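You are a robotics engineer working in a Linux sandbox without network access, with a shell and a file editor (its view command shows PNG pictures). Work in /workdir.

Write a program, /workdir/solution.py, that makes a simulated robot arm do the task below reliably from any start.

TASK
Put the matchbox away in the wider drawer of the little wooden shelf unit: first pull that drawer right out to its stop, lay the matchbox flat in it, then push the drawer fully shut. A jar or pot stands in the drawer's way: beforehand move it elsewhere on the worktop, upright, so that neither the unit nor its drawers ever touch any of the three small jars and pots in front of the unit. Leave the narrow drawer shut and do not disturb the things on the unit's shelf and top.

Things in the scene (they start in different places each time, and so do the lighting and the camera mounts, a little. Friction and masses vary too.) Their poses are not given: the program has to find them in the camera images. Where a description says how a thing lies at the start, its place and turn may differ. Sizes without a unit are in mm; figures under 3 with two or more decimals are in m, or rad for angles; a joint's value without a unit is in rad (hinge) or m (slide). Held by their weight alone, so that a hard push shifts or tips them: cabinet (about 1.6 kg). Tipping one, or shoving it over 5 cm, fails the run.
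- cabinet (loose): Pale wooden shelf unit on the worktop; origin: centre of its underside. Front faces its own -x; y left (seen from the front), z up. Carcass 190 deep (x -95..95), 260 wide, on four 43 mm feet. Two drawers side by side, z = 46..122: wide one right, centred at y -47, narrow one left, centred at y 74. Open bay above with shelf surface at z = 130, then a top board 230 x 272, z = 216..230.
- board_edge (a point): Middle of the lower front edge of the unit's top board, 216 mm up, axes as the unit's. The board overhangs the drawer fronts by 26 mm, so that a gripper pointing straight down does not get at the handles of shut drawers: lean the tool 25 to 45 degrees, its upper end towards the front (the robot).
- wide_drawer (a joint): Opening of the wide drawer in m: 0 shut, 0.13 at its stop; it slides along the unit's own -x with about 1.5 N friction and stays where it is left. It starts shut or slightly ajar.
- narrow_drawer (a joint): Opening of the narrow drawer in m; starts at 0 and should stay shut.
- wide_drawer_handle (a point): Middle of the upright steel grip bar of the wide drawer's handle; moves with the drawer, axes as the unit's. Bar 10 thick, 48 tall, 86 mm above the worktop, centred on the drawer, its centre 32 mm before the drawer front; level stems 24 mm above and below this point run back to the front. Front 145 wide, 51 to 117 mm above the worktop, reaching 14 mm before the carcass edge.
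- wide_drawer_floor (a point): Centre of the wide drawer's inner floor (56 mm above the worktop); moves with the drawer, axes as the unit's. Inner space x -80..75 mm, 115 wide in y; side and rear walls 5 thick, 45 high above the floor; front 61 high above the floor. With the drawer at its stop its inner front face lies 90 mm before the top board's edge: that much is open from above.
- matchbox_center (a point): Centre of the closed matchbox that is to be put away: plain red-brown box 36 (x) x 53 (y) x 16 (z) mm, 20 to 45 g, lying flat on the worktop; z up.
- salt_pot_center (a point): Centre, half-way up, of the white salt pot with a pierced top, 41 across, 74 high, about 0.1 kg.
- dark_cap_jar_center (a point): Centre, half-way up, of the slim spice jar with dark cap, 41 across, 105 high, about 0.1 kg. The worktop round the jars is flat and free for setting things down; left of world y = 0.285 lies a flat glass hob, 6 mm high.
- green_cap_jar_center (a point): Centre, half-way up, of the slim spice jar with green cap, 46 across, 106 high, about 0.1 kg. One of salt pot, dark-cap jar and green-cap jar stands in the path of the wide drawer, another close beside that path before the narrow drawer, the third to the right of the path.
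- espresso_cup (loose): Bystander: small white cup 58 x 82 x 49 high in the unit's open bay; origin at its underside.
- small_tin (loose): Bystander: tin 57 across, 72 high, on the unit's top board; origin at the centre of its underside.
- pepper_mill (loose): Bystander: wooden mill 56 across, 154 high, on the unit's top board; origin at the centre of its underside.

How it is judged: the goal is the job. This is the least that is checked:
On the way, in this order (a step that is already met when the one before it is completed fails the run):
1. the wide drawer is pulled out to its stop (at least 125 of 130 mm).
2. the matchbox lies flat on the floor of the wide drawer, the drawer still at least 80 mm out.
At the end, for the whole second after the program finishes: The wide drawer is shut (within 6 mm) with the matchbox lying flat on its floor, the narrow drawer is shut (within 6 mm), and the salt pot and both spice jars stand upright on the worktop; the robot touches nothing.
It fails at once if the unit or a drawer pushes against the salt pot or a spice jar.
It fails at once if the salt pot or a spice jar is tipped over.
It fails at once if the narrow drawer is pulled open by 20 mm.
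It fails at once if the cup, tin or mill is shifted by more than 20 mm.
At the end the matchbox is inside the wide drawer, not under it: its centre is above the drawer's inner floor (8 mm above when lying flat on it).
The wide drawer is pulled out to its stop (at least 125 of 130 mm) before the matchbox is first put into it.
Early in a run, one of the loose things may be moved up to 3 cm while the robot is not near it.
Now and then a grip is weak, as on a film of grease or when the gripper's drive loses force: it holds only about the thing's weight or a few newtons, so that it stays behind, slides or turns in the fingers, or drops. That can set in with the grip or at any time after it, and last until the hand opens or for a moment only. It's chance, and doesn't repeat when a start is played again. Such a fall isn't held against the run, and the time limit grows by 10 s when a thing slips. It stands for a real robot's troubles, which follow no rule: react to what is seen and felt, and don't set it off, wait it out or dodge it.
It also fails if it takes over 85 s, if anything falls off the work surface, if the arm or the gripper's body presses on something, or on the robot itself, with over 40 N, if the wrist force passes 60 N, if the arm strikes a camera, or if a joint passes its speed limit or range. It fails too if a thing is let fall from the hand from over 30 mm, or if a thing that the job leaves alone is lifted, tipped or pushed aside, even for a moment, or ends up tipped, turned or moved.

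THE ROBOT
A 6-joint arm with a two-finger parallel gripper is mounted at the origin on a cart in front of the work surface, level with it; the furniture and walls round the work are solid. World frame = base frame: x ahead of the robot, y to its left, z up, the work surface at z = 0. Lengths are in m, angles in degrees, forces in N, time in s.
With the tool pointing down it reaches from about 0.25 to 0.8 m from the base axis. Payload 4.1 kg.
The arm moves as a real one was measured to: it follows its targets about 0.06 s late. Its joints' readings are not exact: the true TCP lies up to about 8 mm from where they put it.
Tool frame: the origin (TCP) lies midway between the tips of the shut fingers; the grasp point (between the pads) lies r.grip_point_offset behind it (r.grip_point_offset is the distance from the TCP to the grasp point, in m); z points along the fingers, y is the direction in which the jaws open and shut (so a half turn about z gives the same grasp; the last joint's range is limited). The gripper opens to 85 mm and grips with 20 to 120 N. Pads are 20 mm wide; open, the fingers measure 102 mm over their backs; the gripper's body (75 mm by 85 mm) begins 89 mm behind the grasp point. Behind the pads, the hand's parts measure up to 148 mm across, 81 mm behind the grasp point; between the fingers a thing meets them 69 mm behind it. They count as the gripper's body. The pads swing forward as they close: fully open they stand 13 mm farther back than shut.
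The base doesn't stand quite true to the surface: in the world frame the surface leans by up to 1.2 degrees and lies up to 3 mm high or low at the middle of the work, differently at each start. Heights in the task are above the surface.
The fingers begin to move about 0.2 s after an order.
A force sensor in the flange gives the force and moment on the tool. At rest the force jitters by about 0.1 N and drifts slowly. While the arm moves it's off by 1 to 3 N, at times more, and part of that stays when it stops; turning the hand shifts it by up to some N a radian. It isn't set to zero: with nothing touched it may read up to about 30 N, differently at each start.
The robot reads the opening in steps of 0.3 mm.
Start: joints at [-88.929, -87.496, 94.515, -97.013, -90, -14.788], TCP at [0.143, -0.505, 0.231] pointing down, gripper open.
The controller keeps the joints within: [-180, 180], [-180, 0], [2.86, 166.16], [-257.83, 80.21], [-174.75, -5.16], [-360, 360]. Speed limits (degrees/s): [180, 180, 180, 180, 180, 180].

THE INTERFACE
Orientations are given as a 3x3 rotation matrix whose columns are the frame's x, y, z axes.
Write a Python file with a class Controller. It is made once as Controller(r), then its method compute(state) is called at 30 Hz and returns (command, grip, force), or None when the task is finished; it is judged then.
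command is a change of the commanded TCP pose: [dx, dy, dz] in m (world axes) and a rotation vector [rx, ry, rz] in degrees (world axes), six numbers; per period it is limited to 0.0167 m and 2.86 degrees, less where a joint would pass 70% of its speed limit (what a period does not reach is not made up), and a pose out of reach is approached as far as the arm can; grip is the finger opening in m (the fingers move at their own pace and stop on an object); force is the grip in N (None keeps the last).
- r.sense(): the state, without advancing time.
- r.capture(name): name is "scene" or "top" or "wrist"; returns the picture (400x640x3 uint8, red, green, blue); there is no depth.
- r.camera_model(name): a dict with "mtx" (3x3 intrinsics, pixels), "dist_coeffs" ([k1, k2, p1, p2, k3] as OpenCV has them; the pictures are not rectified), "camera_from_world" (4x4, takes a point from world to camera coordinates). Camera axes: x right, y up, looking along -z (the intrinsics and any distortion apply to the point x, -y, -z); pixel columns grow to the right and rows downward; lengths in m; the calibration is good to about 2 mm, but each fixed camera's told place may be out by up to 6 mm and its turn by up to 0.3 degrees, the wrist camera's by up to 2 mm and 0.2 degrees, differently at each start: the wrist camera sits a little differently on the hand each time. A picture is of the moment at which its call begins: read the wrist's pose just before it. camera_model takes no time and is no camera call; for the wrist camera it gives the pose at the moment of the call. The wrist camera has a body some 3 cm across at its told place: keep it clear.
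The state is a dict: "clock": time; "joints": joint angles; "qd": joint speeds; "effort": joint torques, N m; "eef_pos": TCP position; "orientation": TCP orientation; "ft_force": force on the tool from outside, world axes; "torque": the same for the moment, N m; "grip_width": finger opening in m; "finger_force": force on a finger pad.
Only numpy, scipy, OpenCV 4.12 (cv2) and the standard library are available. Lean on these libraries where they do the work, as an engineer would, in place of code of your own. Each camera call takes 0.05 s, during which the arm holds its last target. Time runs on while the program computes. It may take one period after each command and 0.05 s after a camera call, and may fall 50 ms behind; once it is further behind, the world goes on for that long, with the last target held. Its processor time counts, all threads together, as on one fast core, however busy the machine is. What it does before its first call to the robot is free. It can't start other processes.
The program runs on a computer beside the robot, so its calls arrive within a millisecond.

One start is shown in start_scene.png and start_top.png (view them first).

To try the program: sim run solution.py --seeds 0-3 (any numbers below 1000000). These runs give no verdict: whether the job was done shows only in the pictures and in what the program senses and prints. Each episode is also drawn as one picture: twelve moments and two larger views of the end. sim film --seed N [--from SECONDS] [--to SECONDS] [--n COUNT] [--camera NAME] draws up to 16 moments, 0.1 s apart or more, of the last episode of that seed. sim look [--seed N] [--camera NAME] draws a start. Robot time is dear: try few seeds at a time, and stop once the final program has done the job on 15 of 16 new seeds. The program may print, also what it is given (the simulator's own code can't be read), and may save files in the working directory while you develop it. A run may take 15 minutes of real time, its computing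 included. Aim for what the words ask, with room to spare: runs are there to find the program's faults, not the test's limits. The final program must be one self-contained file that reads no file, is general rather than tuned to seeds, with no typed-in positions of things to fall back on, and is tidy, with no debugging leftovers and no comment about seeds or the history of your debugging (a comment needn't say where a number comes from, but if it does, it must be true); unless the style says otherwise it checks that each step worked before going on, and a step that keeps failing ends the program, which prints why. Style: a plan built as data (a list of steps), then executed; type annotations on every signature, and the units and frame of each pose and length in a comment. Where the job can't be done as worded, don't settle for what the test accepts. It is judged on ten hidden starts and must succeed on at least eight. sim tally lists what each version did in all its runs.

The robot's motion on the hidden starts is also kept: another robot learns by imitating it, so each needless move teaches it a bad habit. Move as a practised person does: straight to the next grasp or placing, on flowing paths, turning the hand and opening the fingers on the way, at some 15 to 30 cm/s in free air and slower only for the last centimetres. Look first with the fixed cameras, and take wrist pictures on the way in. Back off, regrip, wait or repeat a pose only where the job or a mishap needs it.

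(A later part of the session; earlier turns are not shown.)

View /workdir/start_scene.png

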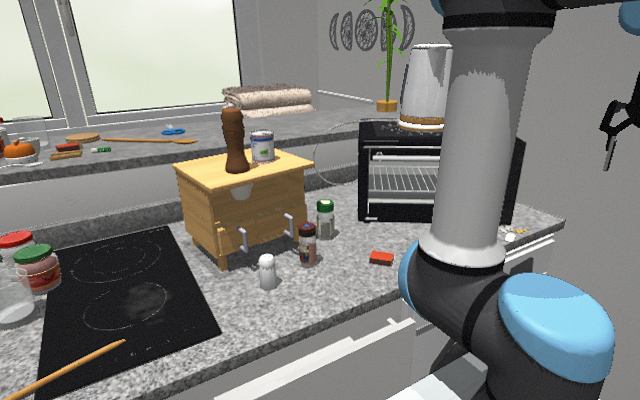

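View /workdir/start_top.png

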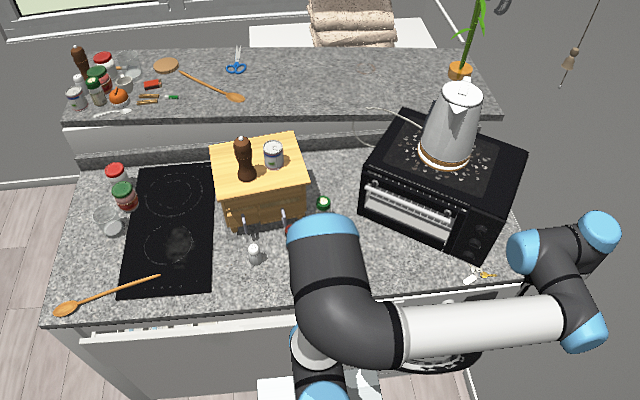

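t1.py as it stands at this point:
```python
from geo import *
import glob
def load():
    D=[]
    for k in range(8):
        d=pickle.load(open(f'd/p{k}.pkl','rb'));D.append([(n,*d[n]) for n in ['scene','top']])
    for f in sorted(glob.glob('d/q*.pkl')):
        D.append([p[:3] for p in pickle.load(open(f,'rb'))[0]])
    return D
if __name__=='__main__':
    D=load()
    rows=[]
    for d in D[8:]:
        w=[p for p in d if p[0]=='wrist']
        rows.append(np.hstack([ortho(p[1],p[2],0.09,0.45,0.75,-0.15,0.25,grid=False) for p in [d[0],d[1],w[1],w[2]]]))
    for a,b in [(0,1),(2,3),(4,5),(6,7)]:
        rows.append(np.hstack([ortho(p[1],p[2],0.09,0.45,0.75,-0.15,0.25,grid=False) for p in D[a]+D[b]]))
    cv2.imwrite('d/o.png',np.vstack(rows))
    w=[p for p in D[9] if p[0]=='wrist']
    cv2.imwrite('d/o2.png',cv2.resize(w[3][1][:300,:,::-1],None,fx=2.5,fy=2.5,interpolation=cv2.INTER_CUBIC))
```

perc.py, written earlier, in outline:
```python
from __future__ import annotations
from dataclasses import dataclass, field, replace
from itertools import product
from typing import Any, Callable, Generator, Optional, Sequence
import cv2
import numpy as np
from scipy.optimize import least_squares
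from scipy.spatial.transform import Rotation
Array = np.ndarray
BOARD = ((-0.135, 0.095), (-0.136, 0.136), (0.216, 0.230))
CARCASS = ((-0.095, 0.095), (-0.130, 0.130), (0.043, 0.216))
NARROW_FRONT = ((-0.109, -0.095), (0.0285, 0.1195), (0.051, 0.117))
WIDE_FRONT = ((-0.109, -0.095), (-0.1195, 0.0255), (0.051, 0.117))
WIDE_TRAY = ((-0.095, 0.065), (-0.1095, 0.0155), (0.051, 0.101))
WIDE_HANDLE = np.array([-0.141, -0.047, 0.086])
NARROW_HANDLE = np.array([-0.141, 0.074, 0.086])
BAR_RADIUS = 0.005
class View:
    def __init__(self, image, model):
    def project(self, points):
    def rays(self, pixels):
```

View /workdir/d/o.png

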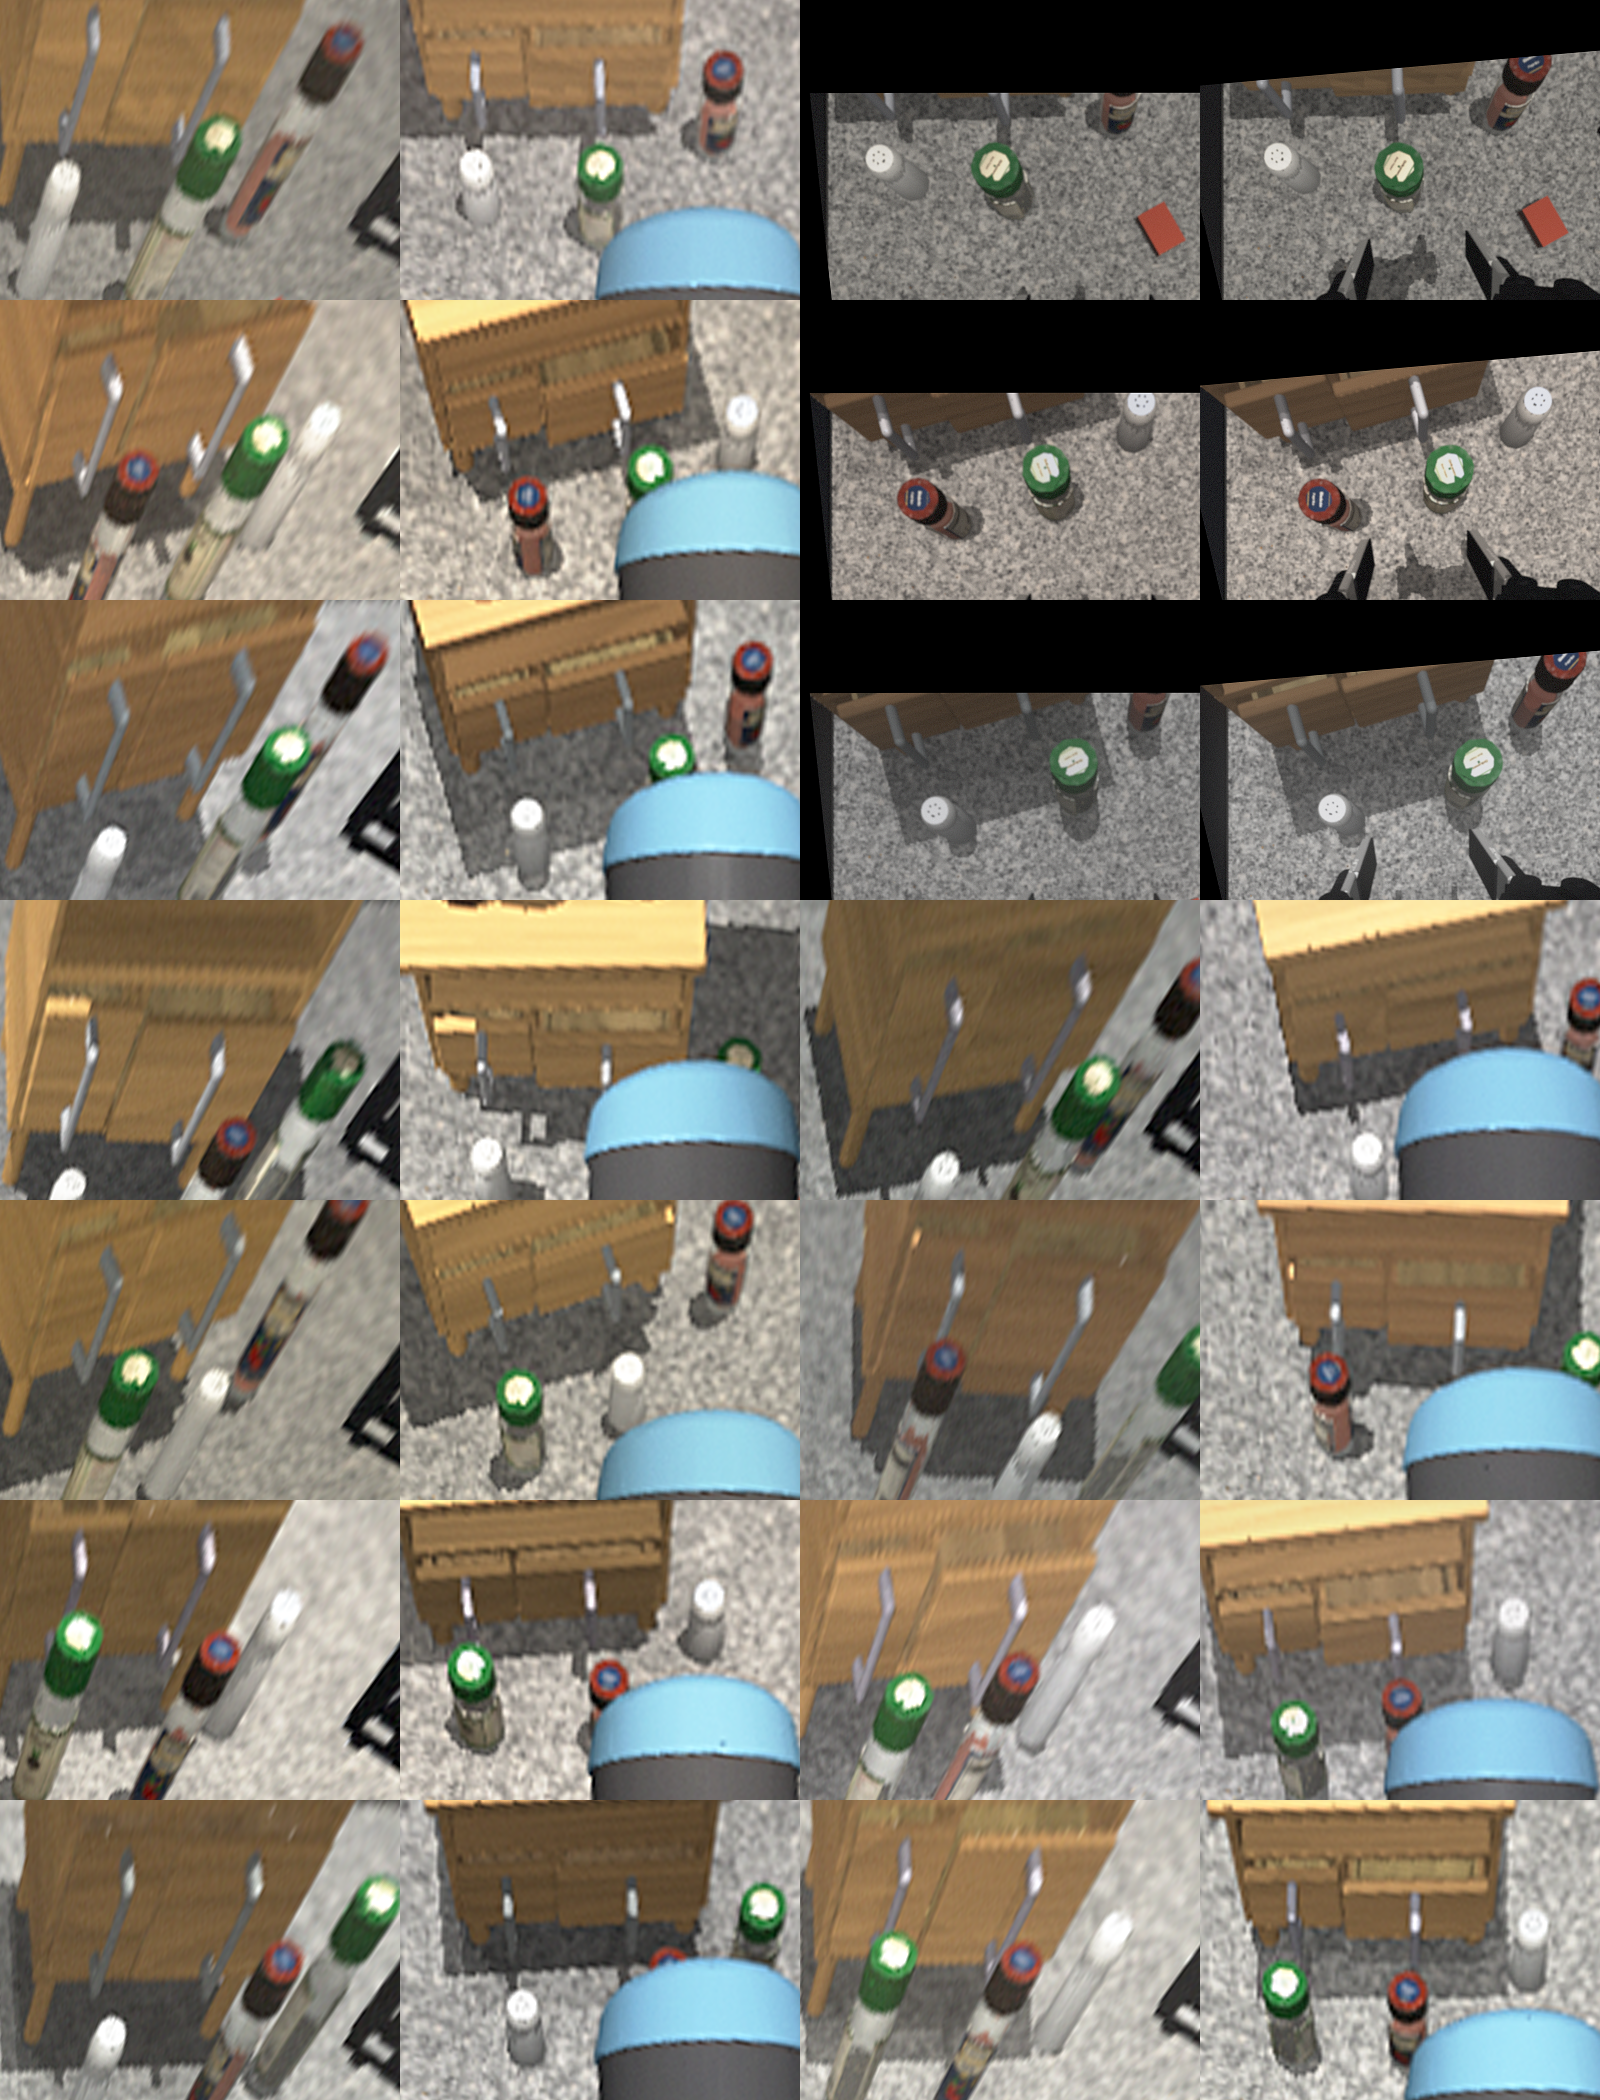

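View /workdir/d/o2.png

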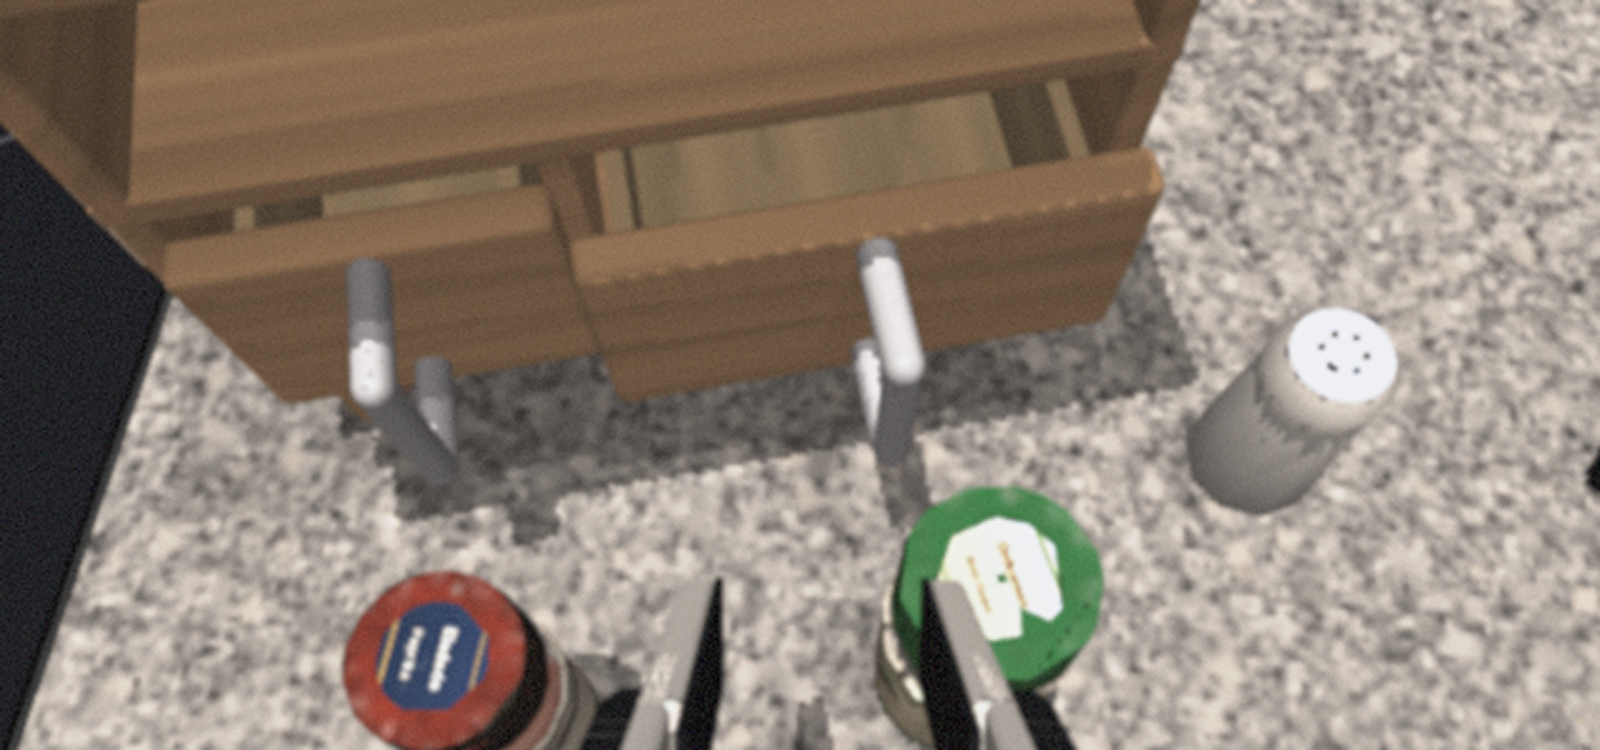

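```bash
cd /workdir; cat >> perc.py <<'E'
    def sample(self, channel, pixels):
        uv = pixels.astype(np.float32)
        return cv2.remap(channel, uv[..., 0], uv[..., 1], cv2.INTER_LINEAR, borderMode=cv2.BORDER_REPLICATE)
    def inside(self, pixels, margin=3):
        h, w = self.image.shape[:2]
        return ((pixels > margin) & (pixels < [w - 1 - margin, h - 1 - margin])).all(-1)

def woodness(view):
    rgb = cv2.GaussianBlur(view.image.astype(np.float32), (0, 0), 0.7)
    red, green, blue = cv2.split(rgb)
    wood = np.minimum(red - 1.15 * blue, 2.2 * (green - 1.05 * blue))
    return np.maximum(wood, 0)

@dataclass(frozen=True)
class Unit:
    params: Array  # x y z yaw pitch roll opening
    @property
    def yaw(self): return float(self.params[3])
    @property
    def opening(self): return float(self.params[6])
    @property
    def rot(self): return Rotation.from_euler("ZYX", self.params[3:6], degrees=True).as_matrix()
    def world(self, points, slides=0.0):
        shifted = np.array(points, float)
        shifted[..., 0] -= slides * self.opening
        return shifted @ self.rot.T + self.params[:3]
    def local(self, points):
        return (points - self.params[:3]) @ self.rot

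WOOD_PARTS = ((BOARD, 0), (CARCASS, 0), (NARROW_FRONT, 0), (WIDE_FRONT, 1), (WIDE_TRAY, 1))
def handle_rods(centre):
    top, low, back = centre + [0, 0, 0.024], centre - [0, 0, 0.024], np.array([0.032, 0, 0])
    return [(top + back, top), (top, low), (low + back, low)]
RODS = [(a, b, s) for c, s in ((NARROW_HANDLE, 0), (WIDE_HANDLE, 1)) for a, b in handle_rods(WIDE_HANDLE if s else NARROW_HANDLE)]

def along(a, b, step):
    n = max(2, int(np.linalg.norm(b - a) / step))
    return a + ((np.arange(n) + 0.5) / n)[:, None] * (b - a)

def outline(unit, view):
    """rows: point, tangent, slides"""
    mask = np.zeros(view.image.shape[:2], np.uint8)
    def paint(corners, slides, value):
        px = view.project(unit.world(corners, slides))
        cv2.fillConvexPoly(mask, cv2.convexHull(np.int32(np.round(px * 8))), value, shift=3)
    rows = []
    def add(a, b, slides, step):
        pts = along(a, b, step)
        rows.append(np.c_[pts, np.tile(np.r_[(b - a) / np.linalg.norm(b - a), slides], (len(pts), 1))])
    for box, slides in WOOD_PARTS:
        corners = np.array(list(product(*box)))
        paint(corners, slides, 255)
        for i, bit in product(range(8), (1, 2, 4)):
            if not i & bit:
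                add(corners[i], corners[i | bit], slides, 0.008)
    eye = unit.local(view.eye)
    for a, b, slides in RODS:
        side = np.cross(b - a, eye + [slides * unit.opening, 0, 0] - a)
        side *= BAR_RADIUS / np.linalg.norm(side)
        paint(np.array([a + side, b + side, b - side, a - side]), slides, 0)
        add(a + side, b + side, slides, 0.003)
        add(a - side, b - side, slides, 0.003)
    rows = np.vstack(rows)
    px = view.project(unit.world(rows[:, :3], rows[:, 6]))
    tangent = view.project(unit.world(rows[:, :3] + 0.001 * rows[:, 3:6], rows[:, 6])) - px
    tangent /= np.linalg.norm(tangent, axis=1, keepdims=True) + 1e-9
    normal = tangent[:, ::-1] * [1, -1]
    sides = view.sample(mask, px[:, None] + np.array([-3, -1.6, 1.6, 3])[:, None] * normal[:, None]).astype(float) / 255
    step = sides @ [1, 1, -1, -1] / 2
    keep = (abs(step) > 0.7) & view.inside(px)
    return rows[keep], px[keep], normal[keep] * np.sign(step[keep])[:, None]

def edge_strength(inner, outer):
    return np.clip((inner - 2 * outer) / (inner + 15), 0, 1)

def match_edges(view, channel, px, normal, reach):
    offsets = np.arange(-reach - 2, reach + 2.01, 0.5)
    prof = view.sample(channel, px[:, None] + offsets[:, None] * normal[:, None])
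    inner, outer = prof[:, :-8], prof[:, 8:]
    drop = prof[:, 3:-5] - prof[:, 5:-3]
    score = drop / (inner + 15) * (edge_strength(inner, outer) > 0.3) * (1 - 0.4 * (offsets[4:-4] / reach) ** 2)
    score = drop * (edge_strength(inner, outer) > 0.3) * (1 - 0.5 * (offsets[4:-4] / reach) ** 2)
    best = np.clip(score.argmax(1), 1, score.shape[1] - 2)
    i = np.arange(len(px))
    a, b, c = drop[i, best - 1], drop[i, best], drop[i, best + 1]
    found = offsets[4 + best] + 0.5 * np.clip(0.5 * (a - c) / np.minimum(a - 2 * b + c, -1e-6), -1, 1)
    hit = px + found[:, None] * normal
    return hit, (score[i, best] > 2) & view.inside(hit)

def edge_planes(view, hit, normal):
    planes = np.cross(view.rays(hit), view.rays(hit + normal[:, ::-1] * [1, -1]))
    return planes / np.linalg.norm(planes, axis=1, keepdims=True)

def fit_unit(start, prior, sigma, views, reaches, dbg=None):
    unit = start
    woods = [woodness(v) for v in views]
    for reach in reaches:
        rows, planes, eyes, total = [], [], [], 0
        for view, wood in zip(views, woods):
            r, px, normal = outline(unit, view)
            total += len(r)
            hit, ok = match_edges(view, wood, px, normal, reach)
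            rows.append(r[ok]); planes.append(edge_planes(view, hit[ok], normal[ok]) * view.mtx[0, 0]); eyes.append(np.tile(view.eye, (ok.sum(), 1)))
        rows, planes, eyes = np.vstack(rows), np.vstack(planes), np.vstack(eyes)
        def misfit(p):
            rel = Unit(p).world(rows[:, :3], rows[:, 6]) - eyes
            return (rel * planes).sum(1) / np.linalg.norm(rel, axis=1)
        scale = max(0.7, reach / 5)
        def cost(p):
            e = misfit(p) / scale
            return np.r_[0.4 * np.sign(e) * np.sqrt(np.log1p(e * e)), (p - prior.params) / sigma]
        unit = Unit(least_squares(cost, unit.params, x_scale=[.001,.001,.001,.3,.3,.3,.001], method='lm', xtol=1e-4, ftol=1e-3).x)
    e = misfit(unit.params)
    return unit, float((abs(e) < 1.5).sum() / max(total, 1)), np.median(abs(e)), total

def guess_unit(top):
    xs, ys = np.arange(0.45, 1.0, 0.004), np.arange(-0.25, 0.45, 0.004)
    grid = np.stack([*np.meshgrid(xs, ys, indexing="ij"), np.full((len(xs), len(ys)), 0.23)], -1)
    rgb = top.sample(top.image, top.project(grid))
    hue, sat, val = cv2.split(cv2.cvtColor(rgb, cv2.COLOR_RGB2HSV))
    mask = ((hue > 8) & (hue < 32) & (sat > 70) & (val > 60)).astype(np.uint8)
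    mask = cv2.morphologyEx(mask, cv2.MORPH_OPEN, np.ones((3, 3)))
    _, labels, stats, _ = cv2.connectedComponentsWithStats(mask)
    blob = labels == 1 + stats[1:, cv2.CC_STAT_AREA].argmax()
    pts = grid[blob & (val > 0.75 * np.percentile(val[blob], 85))][:, :2]
    best = None
    for yaw in np.arange(-40, 41, 1.0):
        axes = Rotation.from_euler("z", yaw, degrees=True).as_matrix()[:2, :2]
        lo, hi = np.percentile(pts @ axes, [0.5, 99.5], axis=0)
        area = np.prod(hi - lo)
        if best is None or area < best[0]:
            best = (area, yaw, axes @ [hi[0] - 0.093, (lo[1] + hi[1]) / 2])
    return Unit(np.r_[best[2], 0, best[1], 0, 0, 0.005])
E
cat > t2.py <<'E'
from t1 import *
from perc import *
import time
def draw(u,v):
    im=cv2.resize(v.image[...,::-1],None,fx=2,fy=2,interpolation=cv2.INTER_CUBIC)
    r,px,n=outline(u,v)
    for p in px: cv2.circle(im,tuple(np.int32(p*2+1)),1,(255,0,255),-1)
    return im
if __name__=='__main__':
  D=load();ims=[];ims2=[]
  for d in D:
    V=[View(p[1],p[2]) for p in d]
    t=time.time();g=guess_unit(V[1]);t1=time.time()
    u,*q=fit_unit(g,g,np.array([.03,.03,.004,5,.7,.7,.02]),V[:2],(10,5,3))
    print(g.params,u.params,np.array(q),round(t1-t,3),round(time.time()-t1,3))
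    ims2.append(np.hstack([draw(u,V[0])[200:600,280:700],draw(u,V[1])[200:500,340:760][np.r_[0:300,0:100]]]))
    if len(d)>2:
        for k in (5,8,11):
            t=time.time()
            w,*q=fit_unit(u,u,np.array([.008,.008,.006,.5,.5,.5,.01]),[V[k]],(14,6,3))
            print('   ',k,w.params,np.array(q),w.world(WIDE_HANDLE,1),round(time.time()-t,3))
        ims.append(draw(w,V[11])[:450])
  cv2.imwrite('d/o.png',np.vstack(ims));cv2.imwrite('d/o2.png',np.vstack([np.hstack(ims2[i:i+2]) for i in (0,2,8)]))
E
python3 t2.py
```

View /workdir/d/o.png

View /workdir/d/o2.png

```text
[0.7097 0.0917 0.     1.     0.     0.     0.005 ] [ 0.7139  0.0945 -0.0065  0.8843 -0.3707  0.6906  0.0174] [  0.8155   0.5374 580.    ] 0.019 0.046
[ 0.7382  0.0591  0.     12.      0.      0.      0.005 ] [ 0.7488  0.0611 -0.0018 11.427  -0.7706  0.0762  0.0028] [  0.8904   0.4462 593.    ] 0.01 0.039
[ 0.7759  0.126   0.     19.      0.      0.      0.005 ] [ 0.7747  0.1258 -0.002  19.0088  1.4053  0.4554  0.0035] [  0.8634   0.4093 549.    ] 0.01 0.04
[0.757 0.036 0.    0.    0.    0.    0.005] [ 0.7504  0.0354  0.0016 -0.8923  0.2387  0.1918  0.0172] [  0.8188   0.507  585.    ] 0.017 0.064
[0.7643 0.115  0.     4.     0.     0.     0.005 ] [ 0.7827  0.1213 -0.0009  5.0699 -0.296   0.7979  0.0024] [  0.7625   0.4346 602.    ] 0.017 0.067
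[0.7386 0.1192 0.     7.     0.     0.     0.005 ] [0.7417 0.1206 0.0034 6.9492 0.4619 0.2027 0.021 ] [  0.8655   0.3533 595.    ] 0.017 0.061
[0.7695 0.0734 0.     3.     0.     0.     0.005 ] [ 0.7585  0.0737  0.0016  3.5696 -0.3525  0.3507  0.0052] [  0.7805   0.5348 606.    ] 0.017 0.066
[0.753 0.082 0.    0.    0.    0.    0.005] [ 0.7752  0.0846 -0.0016  0.7522  0.2683 -0.0975  0.0131] [  0.7633   0.4167 583.    ] 0.017 0.07
[0.7873 0.1007 0.     1.     0.     0.     0.005 ] [0.7885 0.1036 0.0016 1.8445 0.5122 0.6009 0.0086] [  0.9209   0.3197 594.    ] 0.017 0.063
    5 [0.79   0.1037 0.0022 1.8701 0.5249 0.5845 0.0063] [0.7778 0.2707 9.    ] [0.6452 0.0511 0.089 ] 0.033
    8 [0.7923 0.1047 0.0057 2.0824 0.4761 0.5495 0.009 ] [ 0.8305  0.4173 59.    ] [0.6448 0.0515 0.0925] 0.035
    11 [0.7928 0.1051 0.0059 2.4069 0.4809 0.4646 0.0099] [  0.9182   0.3305 110.    ] [0.6447 0.0511 0.0928] 0.037
[ 0.7565  0.1133  0.     16.      0.      0.      0.005 ] [ 0.7657  0.1142  0.0014 15.3803  0.1721 -0.4601  0.0183] [  0.8218   0.3624 595.    ] 0.018 0.069
    5 [ 0.7628  0.1146  0.0048 15.4407  0.1338 -0.5667  0.017 ] [ 0.9205  0.2711 88.    ] [0.623  0.0281 0.0917] 0.033
    8 [ 0.7633  0.1154  0.006  15.5807  0.2011 -0.4852  0.0172] [ 0.9388  0.321  98.    ] [0.6236 0.0284 0.0929] 0.034
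    11 [ 0.7634  0.1158  0.0056 15.703   0.2266 -0.4625  0.0175] [  0.9561   0.249  114.    ] [0.6236 0.0284 0.0926] 0.034
[ 0.7522  0.1075  0.     16.      0.      0.      0.005 ] [ 0.7557  0.1051 -0.0049 15.6723  0.3166 -0.5326  0.0055] [  0.8554   0.4087 588.    ] 0.017 0.067
    5 [ 0.7546  0.104   0.0034 15.756   0.3687 -0.6503  0.0039] [ 0.9294  0.3059 85.    ] [0.6282 0.0205 0.0908] 0.033
    8 [ 0.755   0.1047  0.0046 15.9304  0.4639 -0.6263  0.0042] [ 0.9444  0.45   90.    ] [0.6287 0.0207 0.0922] 0.035
    11 [ 0.755   0.1049  0.0043 16.0775  0.4599 -0.6376  0.0046] [  0.9204   0.3233 113.    ] [0.6286 0.0206 0.092 ] 0.035
```

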